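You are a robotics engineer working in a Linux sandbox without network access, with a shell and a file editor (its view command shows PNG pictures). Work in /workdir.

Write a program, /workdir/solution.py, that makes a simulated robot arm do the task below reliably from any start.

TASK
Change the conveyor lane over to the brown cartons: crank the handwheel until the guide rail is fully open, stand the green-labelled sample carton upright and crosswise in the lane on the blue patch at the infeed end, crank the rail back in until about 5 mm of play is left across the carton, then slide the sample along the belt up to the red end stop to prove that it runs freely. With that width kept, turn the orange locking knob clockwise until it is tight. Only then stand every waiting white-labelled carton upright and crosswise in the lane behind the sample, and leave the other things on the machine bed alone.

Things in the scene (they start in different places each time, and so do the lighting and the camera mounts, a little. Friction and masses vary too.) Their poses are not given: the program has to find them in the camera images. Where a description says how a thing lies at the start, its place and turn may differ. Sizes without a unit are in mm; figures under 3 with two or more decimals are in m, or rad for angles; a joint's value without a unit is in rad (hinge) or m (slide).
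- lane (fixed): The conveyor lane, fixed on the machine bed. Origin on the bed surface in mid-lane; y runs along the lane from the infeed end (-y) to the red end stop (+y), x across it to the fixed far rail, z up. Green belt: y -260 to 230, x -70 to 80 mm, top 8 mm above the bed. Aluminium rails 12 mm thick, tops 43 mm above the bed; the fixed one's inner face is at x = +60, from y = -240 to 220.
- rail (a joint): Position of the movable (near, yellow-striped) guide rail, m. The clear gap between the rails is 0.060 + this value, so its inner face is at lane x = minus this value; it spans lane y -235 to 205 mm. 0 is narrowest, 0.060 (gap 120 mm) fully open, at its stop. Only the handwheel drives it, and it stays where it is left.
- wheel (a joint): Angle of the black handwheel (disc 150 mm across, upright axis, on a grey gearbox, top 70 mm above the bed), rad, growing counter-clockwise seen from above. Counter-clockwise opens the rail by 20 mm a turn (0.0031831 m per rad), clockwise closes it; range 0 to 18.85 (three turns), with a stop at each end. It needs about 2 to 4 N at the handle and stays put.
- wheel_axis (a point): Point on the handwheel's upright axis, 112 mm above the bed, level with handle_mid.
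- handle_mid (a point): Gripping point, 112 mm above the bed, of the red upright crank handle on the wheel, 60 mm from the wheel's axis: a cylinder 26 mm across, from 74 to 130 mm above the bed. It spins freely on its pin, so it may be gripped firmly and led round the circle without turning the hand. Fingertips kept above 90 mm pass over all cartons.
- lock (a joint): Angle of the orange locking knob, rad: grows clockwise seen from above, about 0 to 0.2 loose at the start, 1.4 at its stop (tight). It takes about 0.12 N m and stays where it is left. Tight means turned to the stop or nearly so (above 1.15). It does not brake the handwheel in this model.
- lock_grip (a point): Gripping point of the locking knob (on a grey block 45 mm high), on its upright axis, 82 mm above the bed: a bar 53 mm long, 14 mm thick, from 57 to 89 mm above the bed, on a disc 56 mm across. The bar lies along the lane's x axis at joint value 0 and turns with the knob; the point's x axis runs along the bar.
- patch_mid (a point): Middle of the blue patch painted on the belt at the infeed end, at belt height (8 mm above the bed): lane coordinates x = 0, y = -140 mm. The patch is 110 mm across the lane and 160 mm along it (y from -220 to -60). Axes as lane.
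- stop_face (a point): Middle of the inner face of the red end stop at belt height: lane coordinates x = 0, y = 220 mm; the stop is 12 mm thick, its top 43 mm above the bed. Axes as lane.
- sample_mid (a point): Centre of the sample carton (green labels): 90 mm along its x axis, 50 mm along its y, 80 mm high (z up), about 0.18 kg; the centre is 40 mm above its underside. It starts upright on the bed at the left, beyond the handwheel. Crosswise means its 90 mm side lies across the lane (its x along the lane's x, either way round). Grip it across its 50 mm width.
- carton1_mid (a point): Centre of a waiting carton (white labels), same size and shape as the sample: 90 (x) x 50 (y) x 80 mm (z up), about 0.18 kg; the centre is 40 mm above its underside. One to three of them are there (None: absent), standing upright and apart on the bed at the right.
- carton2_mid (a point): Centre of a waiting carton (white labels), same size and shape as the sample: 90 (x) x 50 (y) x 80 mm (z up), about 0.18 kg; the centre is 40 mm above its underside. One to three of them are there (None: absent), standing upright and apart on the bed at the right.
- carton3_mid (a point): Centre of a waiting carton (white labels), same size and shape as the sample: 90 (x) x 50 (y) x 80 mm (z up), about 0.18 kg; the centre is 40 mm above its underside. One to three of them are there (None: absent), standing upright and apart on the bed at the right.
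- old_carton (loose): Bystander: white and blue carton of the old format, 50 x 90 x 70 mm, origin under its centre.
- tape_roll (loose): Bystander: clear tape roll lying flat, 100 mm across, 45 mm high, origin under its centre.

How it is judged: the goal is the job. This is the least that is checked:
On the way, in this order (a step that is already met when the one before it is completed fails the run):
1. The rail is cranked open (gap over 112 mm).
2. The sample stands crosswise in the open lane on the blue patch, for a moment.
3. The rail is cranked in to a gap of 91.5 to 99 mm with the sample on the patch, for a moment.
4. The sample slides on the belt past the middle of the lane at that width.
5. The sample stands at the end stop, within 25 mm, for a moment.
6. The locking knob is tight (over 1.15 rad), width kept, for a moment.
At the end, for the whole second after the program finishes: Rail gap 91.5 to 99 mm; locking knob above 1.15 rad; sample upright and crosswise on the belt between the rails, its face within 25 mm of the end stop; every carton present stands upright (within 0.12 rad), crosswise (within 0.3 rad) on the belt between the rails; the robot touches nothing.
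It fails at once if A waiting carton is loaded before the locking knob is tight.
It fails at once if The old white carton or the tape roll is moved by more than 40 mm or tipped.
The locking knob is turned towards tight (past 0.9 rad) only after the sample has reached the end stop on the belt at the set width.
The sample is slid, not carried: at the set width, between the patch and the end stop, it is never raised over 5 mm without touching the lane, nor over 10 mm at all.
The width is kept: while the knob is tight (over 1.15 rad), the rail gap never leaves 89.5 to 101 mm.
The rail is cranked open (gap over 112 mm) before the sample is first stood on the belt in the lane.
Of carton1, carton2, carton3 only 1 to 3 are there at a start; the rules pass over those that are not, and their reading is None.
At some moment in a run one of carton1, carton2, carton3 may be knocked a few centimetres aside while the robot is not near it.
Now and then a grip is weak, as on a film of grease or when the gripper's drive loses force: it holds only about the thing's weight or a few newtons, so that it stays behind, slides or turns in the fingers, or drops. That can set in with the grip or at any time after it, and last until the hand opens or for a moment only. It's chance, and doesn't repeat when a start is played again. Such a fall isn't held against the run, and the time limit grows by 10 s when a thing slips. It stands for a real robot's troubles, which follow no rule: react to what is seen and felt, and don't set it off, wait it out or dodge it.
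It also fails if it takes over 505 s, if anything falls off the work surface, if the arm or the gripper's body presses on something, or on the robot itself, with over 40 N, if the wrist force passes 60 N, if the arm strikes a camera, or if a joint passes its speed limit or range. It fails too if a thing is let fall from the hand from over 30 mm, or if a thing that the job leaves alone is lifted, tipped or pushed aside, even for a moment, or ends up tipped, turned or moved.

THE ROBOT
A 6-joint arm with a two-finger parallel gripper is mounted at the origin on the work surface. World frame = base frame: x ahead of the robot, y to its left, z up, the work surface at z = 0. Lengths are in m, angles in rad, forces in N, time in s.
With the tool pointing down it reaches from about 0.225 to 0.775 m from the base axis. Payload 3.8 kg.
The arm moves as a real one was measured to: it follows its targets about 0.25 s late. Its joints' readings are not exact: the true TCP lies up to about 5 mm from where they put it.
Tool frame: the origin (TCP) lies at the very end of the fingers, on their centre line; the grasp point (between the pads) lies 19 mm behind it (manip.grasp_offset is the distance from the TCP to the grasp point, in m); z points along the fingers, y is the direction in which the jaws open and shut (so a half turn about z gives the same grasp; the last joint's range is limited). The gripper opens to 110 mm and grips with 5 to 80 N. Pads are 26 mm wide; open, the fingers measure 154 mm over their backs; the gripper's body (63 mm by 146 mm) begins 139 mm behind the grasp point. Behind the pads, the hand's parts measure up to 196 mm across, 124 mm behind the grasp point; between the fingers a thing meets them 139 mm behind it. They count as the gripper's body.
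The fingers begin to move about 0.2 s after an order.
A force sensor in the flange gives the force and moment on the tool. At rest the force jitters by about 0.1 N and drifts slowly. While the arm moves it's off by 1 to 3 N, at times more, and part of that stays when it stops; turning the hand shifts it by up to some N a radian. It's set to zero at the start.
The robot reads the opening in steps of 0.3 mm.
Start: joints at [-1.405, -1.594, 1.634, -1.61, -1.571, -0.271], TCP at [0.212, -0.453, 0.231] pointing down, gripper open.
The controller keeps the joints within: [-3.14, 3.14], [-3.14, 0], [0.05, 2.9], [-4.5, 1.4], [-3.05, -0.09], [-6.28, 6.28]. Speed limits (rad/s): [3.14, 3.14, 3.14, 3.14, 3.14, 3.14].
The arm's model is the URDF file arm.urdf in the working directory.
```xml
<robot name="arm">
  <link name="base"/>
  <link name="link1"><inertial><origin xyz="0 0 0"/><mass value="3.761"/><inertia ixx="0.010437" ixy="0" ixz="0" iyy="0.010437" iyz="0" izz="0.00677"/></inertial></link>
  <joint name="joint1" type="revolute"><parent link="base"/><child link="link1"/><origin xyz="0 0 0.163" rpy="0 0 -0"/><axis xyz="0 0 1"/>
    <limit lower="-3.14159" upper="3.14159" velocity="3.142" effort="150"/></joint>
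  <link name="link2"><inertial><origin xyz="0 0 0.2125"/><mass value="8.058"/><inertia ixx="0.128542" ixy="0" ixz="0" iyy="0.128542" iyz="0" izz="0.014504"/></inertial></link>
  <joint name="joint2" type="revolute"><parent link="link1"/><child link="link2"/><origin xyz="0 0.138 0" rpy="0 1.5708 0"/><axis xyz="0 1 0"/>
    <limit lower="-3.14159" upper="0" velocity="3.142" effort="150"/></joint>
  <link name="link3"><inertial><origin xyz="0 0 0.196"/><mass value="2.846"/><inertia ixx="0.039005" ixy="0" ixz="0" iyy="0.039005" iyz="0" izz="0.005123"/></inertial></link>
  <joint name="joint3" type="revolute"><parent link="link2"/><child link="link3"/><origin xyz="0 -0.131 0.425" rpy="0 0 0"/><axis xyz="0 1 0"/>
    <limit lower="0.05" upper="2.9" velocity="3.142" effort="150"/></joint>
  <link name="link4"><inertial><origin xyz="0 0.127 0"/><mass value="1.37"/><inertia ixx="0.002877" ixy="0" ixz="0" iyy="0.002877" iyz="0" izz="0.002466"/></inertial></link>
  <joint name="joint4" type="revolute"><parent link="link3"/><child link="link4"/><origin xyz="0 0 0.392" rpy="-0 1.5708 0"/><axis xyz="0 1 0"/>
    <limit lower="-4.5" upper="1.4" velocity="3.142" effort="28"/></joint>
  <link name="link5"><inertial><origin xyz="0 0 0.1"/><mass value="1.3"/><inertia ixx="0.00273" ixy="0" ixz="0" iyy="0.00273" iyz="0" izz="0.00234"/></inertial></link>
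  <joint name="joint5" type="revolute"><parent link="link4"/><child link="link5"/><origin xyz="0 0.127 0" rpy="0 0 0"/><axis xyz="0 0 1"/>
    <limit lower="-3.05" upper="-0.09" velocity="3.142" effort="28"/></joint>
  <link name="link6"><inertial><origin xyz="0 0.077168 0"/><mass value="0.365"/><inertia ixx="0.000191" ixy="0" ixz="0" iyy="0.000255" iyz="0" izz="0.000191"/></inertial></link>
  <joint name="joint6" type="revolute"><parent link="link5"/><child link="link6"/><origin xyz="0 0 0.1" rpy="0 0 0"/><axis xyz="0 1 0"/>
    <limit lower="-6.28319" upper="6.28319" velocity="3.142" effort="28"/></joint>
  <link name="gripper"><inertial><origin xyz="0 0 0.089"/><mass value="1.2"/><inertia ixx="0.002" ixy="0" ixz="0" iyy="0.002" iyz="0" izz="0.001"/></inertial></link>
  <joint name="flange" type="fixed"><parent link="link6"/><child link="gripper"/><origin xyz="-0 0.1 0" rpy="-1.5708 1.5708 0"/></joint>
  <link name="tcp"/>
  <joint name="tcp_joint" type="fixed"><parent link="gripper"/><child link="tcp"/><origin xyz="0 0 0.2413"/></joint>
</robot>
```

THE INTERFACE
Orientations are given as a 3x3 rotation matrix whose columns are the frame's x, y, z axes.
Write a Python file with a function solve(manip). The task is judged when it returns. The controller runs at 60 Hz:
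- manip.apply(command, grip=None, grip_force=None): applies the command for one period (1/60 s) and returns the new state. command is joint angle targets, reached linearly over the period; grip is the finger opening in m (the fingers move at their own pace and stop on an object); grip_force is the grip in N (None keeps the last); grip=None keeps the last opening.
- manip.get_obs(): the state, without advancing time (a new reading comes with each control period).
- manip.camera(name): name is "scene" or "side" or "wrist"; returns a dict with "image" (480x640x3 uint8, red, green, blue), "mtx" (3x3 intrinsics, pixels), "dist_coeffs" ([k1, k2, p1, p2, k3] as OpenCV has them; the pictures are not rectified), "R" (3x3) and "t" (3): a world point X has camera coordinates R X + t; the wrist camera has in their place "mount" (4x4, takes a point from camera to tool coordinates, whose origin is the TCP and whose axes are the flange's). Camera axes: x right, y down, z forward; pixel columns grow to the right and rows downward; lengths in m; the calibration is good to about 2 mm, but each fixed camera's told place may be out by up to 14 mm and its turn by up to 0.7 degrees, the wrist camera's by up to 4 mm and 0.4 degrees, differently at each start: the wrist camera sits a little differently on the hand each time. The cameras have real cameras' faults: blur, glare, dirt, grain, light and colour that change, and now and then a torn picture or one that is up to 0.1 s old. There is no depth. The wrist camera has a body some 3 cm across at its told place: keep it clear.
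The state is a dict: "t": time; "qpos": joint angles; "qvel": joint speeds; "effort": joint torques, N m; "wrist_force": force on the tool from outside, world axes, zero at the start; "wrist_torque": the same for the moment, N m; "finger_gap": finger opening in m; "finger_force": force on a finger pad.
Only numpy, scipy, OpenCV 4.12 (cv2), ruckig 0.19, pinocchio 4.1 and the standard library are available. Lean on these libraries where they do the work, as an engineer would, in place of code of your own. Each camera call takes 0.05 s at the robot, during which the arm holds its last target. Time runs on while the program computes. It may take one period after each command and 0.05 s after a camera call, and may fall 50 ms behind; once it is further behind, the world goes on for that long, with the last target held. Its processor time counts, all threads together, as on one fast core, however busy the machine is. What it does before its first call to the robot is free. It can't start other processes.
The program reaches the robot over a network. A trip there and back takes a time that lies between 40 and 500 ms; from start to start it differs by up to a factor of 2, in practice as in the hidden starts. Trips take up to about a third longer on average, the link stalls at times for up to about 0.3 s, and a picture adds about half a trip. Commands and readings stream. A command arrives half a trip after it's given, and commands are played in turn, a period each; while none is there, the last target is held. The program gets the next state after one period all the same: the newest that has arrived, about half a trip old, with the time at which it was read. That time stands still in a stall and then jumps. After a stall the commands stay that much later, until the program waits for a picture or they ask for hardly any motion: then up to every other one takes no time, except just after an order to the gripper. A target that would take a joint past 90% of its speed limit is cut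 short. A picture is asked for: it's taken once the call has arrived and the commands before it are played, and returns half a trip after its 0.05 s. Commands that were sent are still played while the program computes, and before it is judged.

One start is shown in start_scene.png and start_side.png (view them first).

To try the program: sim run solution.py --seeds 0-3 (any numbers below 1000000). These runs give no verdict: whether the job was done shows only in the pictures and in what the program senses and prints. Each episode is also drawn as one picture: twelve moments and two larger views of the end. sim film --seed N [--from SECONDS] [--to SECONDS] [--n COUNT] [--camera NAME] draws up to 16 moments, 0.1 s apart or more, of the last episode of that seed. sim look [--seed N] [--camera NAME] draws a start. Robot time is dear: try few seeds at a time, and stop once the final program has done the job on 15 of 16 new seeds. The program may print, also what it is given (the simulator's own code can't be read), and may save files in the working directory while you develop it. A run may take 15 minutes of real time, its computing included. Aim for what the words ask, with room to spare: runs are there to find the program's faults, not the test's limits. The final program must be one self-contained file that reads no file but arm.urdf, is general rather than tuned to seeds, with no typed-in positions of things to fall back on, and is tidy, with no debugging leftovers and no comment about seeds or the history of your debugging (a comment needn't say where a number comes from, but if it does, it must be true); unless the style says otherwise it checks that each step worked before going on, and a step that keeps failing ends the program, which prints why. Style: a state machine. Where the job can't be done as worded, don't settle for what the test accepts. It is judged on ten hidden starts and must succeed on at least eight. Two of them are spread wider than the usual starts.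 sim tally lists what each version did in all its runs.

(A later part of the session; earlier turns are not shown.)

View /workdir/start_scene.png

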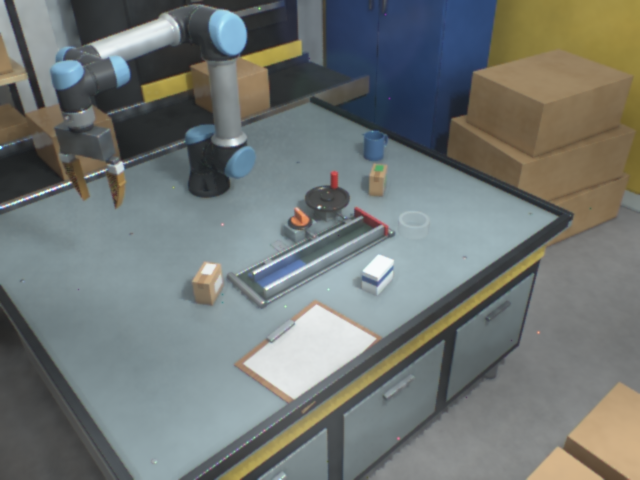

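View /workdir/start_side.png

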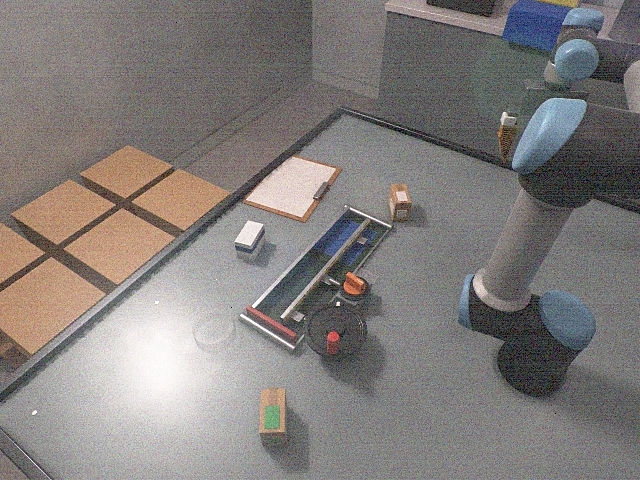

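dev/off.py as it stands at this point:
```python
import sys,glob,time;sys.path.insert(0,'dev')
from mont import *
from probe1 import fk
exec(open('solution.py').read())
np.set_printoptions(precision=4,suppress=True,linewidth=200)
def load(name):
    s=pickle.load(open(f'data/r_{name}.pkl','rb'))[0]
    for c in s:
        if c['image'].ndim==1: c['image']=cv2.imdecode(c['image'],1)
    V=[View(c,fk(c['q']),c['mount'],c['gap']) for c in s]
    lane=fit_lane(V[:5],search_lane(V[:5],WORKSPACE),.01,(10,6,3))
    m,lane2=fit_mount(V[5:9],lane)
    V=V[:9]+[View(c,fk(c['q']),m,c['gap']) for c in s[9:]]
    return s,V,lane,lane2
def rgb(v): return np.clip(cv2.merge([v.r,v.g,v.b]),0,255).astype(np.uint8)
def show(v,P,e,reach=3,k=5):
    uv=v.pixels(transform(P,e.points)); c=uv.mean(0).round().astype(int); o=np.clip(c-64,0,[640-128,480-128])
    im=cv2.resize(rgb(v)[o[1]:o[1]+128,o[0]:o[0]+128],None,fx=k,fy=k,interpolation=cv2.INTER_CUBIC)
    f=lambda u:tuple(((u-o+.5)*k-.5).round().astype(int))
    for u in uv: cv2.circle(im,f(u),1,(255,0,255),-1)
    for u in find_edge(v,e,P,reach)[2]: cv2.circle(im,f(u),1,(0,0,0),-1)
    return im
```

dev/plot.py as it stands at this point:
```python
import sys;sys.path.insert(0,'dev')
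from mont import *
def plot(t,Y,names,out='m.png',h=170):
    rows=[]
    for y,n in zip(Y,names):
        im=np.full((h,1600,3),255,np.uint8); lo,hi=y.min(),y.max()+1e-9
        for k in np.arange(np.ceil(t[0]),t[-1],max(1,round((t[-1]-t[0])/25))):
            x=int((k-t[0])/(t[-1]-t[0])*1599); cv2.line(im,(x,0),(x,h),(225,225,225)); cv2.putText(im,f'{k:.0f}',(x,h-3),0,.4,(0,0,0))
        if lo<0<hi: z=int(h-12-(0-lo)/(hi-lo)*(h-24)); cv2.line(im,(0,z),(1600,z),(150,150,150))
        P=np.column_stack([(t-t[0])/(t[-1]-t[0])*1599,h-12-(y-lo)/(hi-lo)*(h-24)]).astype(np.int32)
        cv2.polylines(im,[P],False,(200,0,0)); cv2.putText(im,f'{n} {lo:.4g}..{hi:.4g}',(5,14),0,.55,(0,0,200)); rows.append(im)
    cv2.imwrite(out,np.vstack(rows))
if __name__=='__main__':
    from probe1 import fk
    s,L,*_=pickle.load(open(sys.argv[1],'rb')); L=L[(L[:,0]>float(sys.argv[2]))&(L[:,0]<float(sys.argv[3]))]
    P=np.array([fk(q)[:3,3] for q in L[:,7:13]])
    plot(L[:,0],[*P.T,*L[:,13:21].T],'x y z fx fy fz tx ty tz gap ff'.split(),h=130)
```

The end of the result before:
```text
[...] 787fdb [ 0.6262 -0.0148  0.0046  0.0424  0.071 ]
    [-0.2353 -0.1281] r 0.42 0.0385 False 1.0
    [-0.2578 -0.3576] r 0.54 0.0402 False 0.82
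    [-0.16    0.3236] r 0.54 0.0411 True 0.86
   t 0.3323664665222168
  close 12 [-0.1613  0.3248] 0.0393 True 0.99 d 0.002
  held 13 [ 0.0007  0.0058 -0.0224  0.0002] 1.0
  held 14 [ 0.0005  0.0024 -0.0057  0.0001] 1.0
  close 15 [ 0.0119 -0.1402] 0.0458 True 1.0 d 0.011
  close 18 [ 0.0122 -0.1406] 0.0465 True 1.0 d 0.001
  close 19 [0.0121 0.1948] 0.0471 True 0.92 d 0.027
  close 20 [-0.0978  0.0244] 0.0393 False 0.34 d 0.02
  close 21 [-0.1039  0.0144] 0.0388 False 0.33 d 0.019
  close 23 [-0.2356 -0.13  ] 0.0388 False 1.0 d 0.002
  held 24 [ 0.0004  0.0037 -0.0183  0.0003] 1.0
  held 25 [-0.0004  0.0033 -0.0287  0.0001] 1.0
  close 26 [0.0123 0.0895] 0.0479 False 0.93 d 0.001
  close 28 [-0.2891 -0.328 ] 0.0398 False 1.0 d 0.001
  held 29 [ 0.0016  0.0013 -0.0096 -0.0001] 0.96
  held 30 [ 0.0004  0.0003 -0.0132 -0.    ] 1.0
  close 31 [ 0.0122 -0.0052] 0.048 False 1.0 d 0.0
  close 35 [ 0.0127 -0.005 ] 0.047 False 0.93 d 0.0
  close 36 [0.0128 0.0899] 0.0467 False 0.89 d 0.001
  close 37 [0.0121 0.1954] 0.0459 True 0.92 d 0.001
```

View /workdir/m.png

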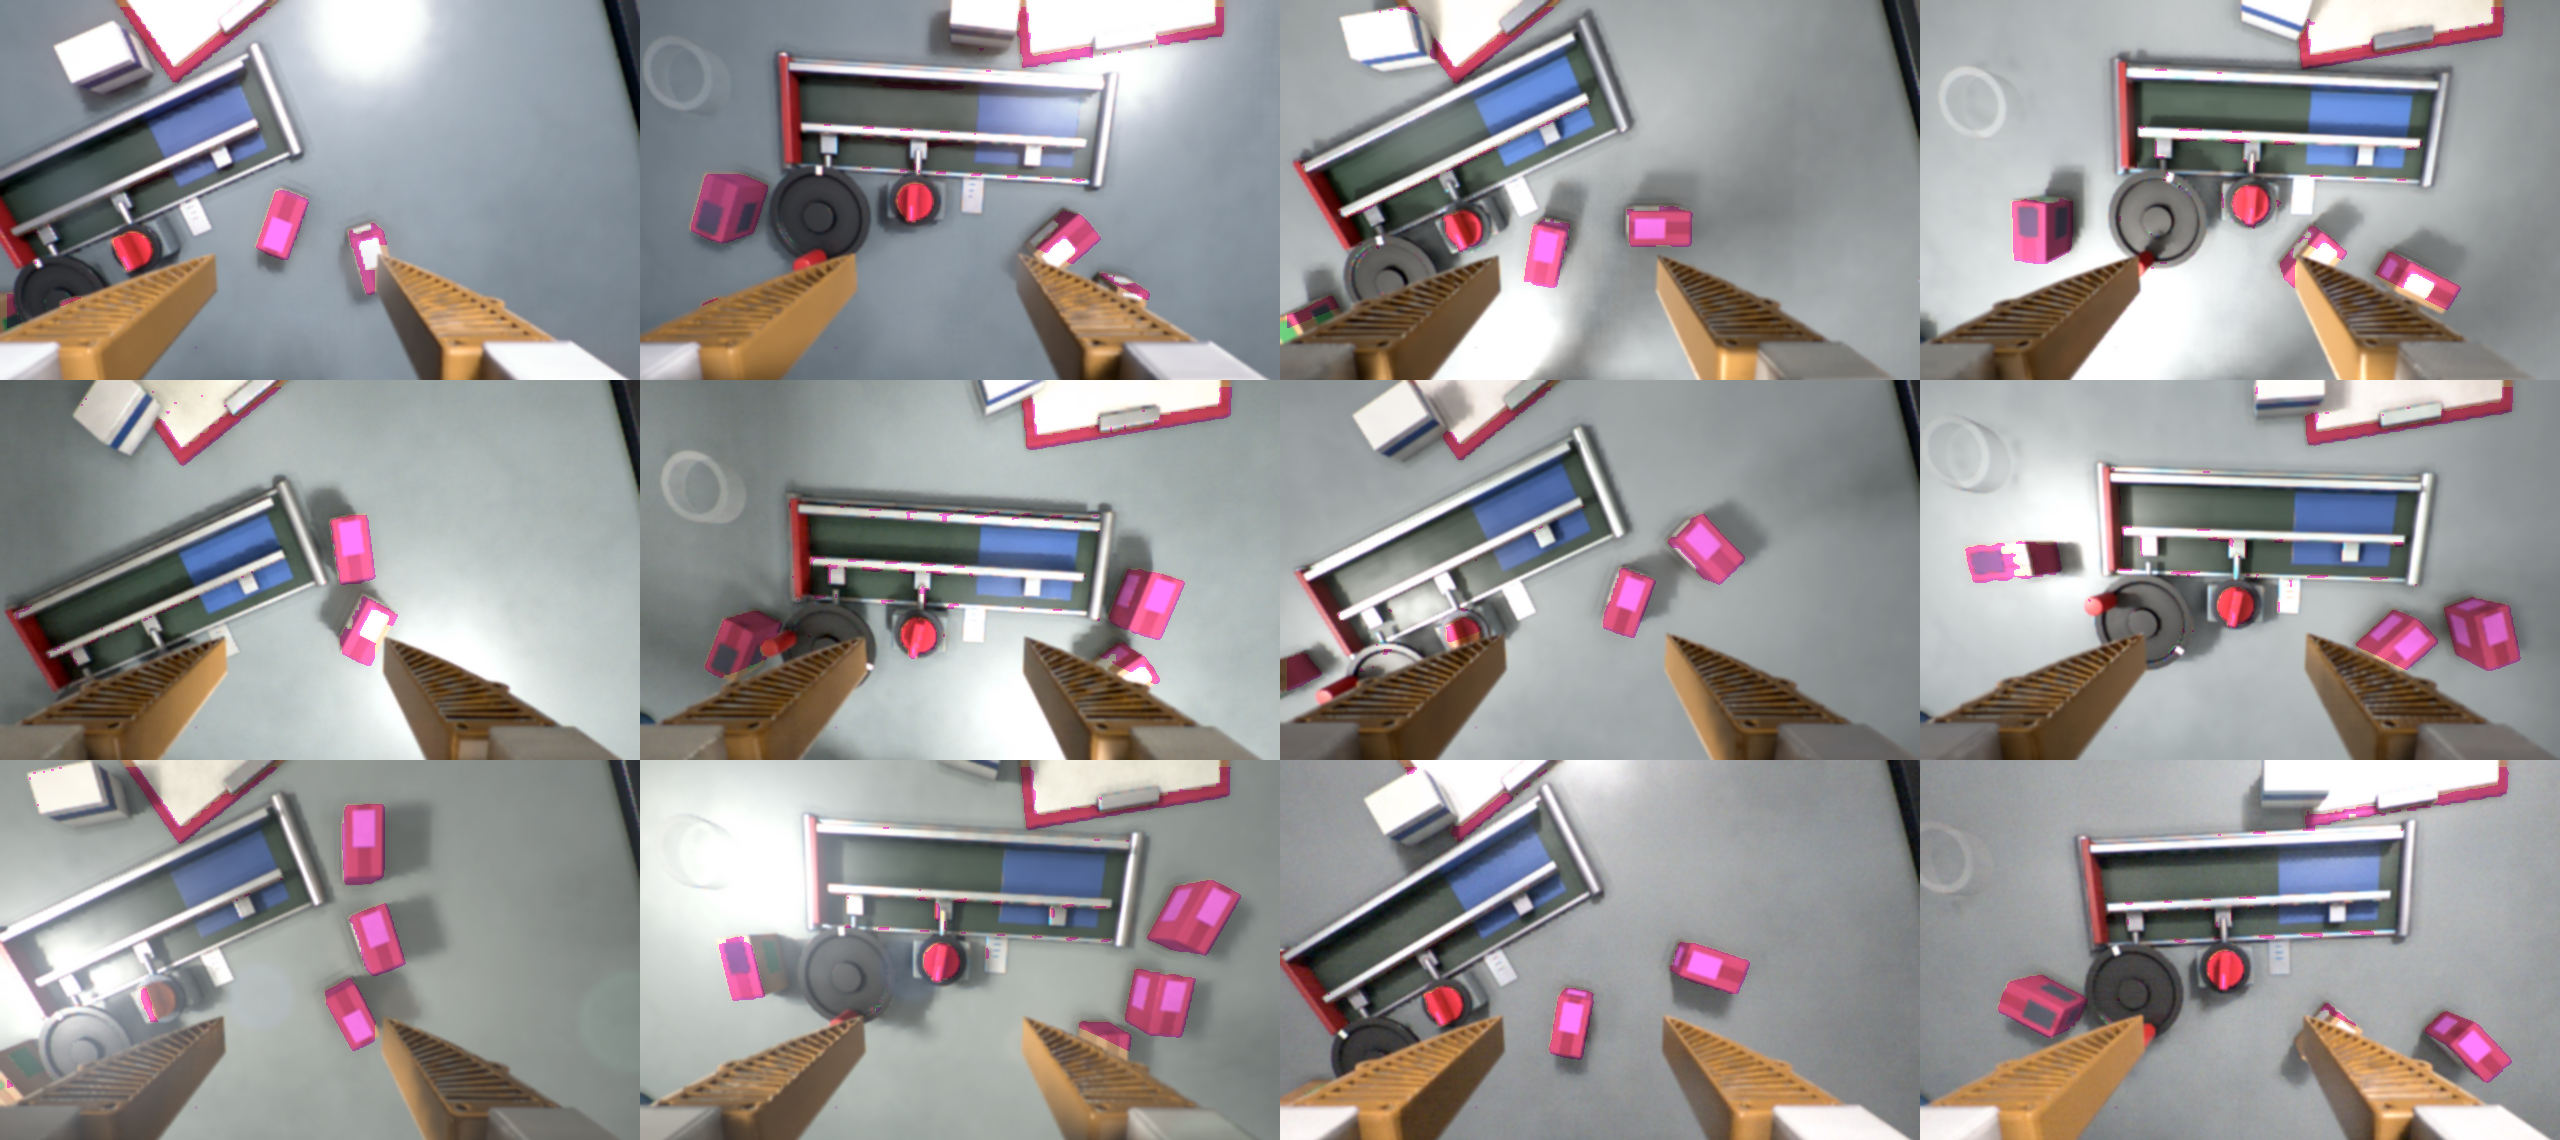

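```bash
cd /workdir; cat > dev/t5.py <<'E'
from off import *
ims=[]
for n,I in (('4085bb',(25,26,29)),('s15',(13,15,33))):
  s,V,l0,lane=load(n)
  for i in I:
    v=V[i]; x=fit_held(v,.055).x; print(x)
    P=np.linalg.inv(v.mount)@frame(x[0], 0, CARTON[2] / 2 - .055 + x[1], 0, x[2]) @ frame(0, x[3])
    e=silhouette(v,P,box_corners(CARTON),'warm'); o=np.array([220,190]);k=4
    im=rgb(v); im[v.clear==0]=im[v.clear==0]*.7
    im=cv2.resize(im[190:400,220:370],None,fx=k,fy=k,interpolation=cv2.INTER_CUBIC)
    f=lambda u:tuple(((u-o+.5)*k-.5).round().astype(int))
    for u in v.pixels(transform(P,np.vstack([e.points,box_corners(CARTON)]))): cv2.circle(im,f(u),1,(255,0,255),-1)
    for u in find_edge(v,e,P,3)[2]: cv2.circle(im,f(u),1,(0,0,0),-1)
    ims.append(im)
mont(ims,3)
E
python3 dev/t5.py
```

View /workdir/m.png

```text
[ 0.0004  0.0044 -0.0142 -0.    ]
[ 0.0002  0.0024 -0.0198 -0.0001]
[ 0.0002  0.0121 -0.0195  0.0003]
[ 0.0003  0.0243 -0.0103  0.0002]
[-0.0001  0.003  -0.0059  0.0002]
[-0.0004  0.0016  0.0003  0.0002]
```

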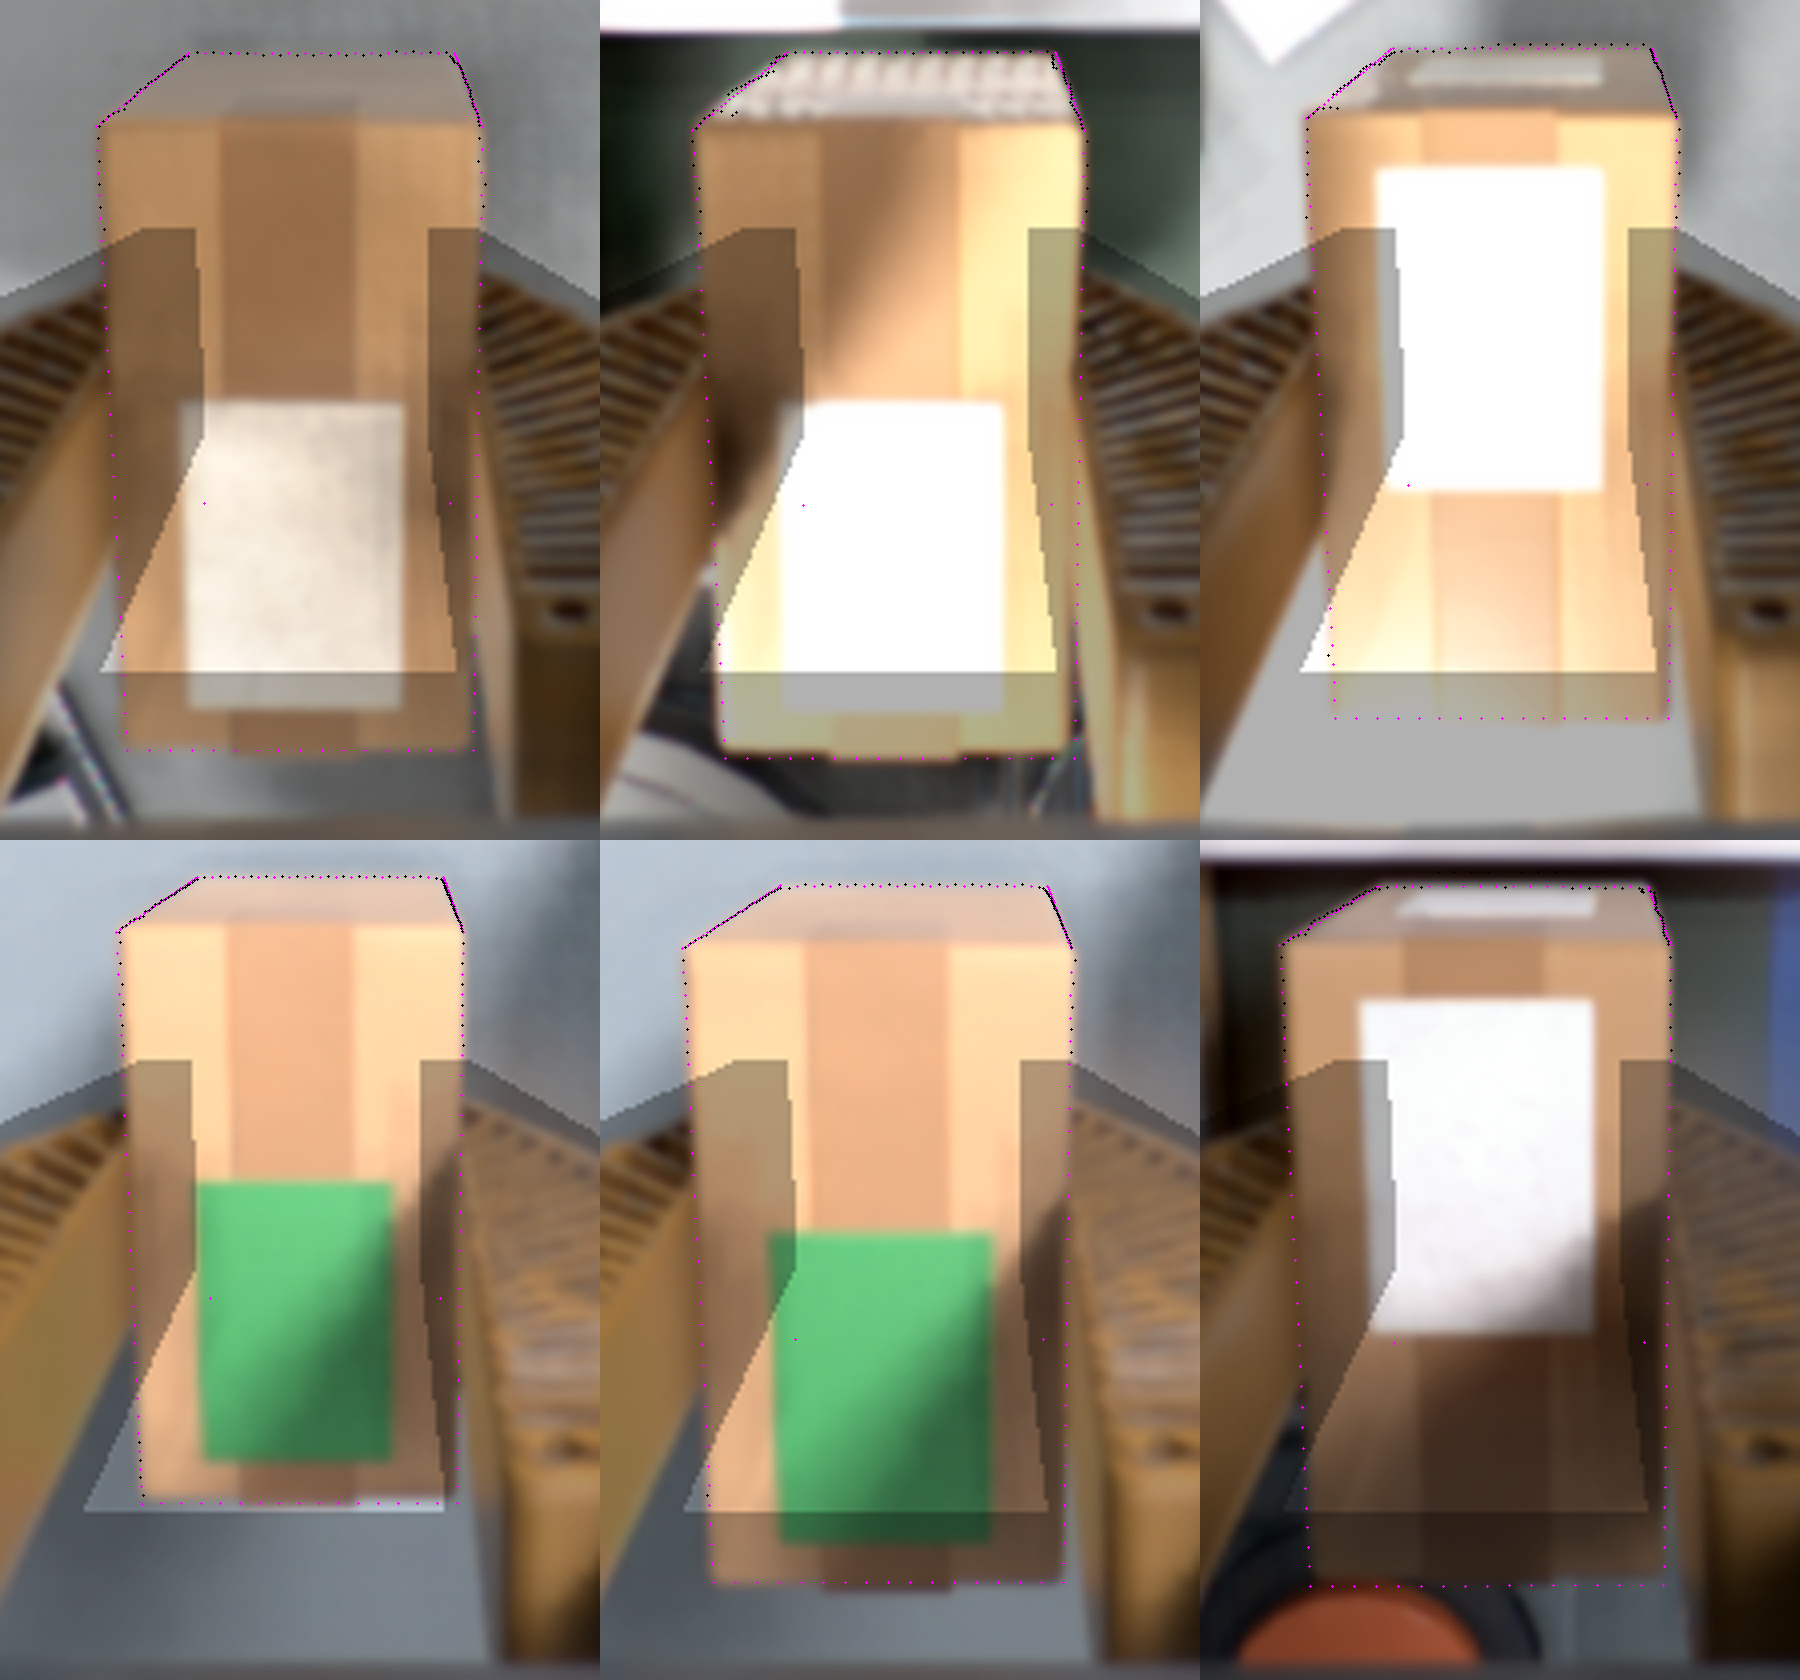

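```bash
cd /workdir; python3 dev/plot.py data/r_4085bb.pkl 158 228; sed -n '/^seed 10/,/^seed 11/p' log1.txt | grep -n measure_lane
```

View /workdir/m.png

```text
7:                . measure_lane [ 0.6317 -0.0674  0.0025 -0.0351  0.0693]
9:                . measure_lane [ 0.6311 -0.067   0.0044 -0.0375  0.1188]
16:                . measure_lane [ 0.6304 -0.0667  0.0048 -0.0387  0.1185]
20:                . measure_lane [ 0.6314 -0.0675  0.0022 -0.0365  0.0952]
22:                . measure_lane [ 0.6311 -0.067   0.0044 -0.0385  0.0946]
24:                . measure_lane [ 0.6321 -0.0673  0.0016 -0.0409  0.0957]
29:                . measure_lane [ 0.6318 -0.0662  0.005  -0.0383  0.0946]
37:                . measure_lane [ 0.6308 -0.0622  0.0097 -0.0386  0.0933]
```

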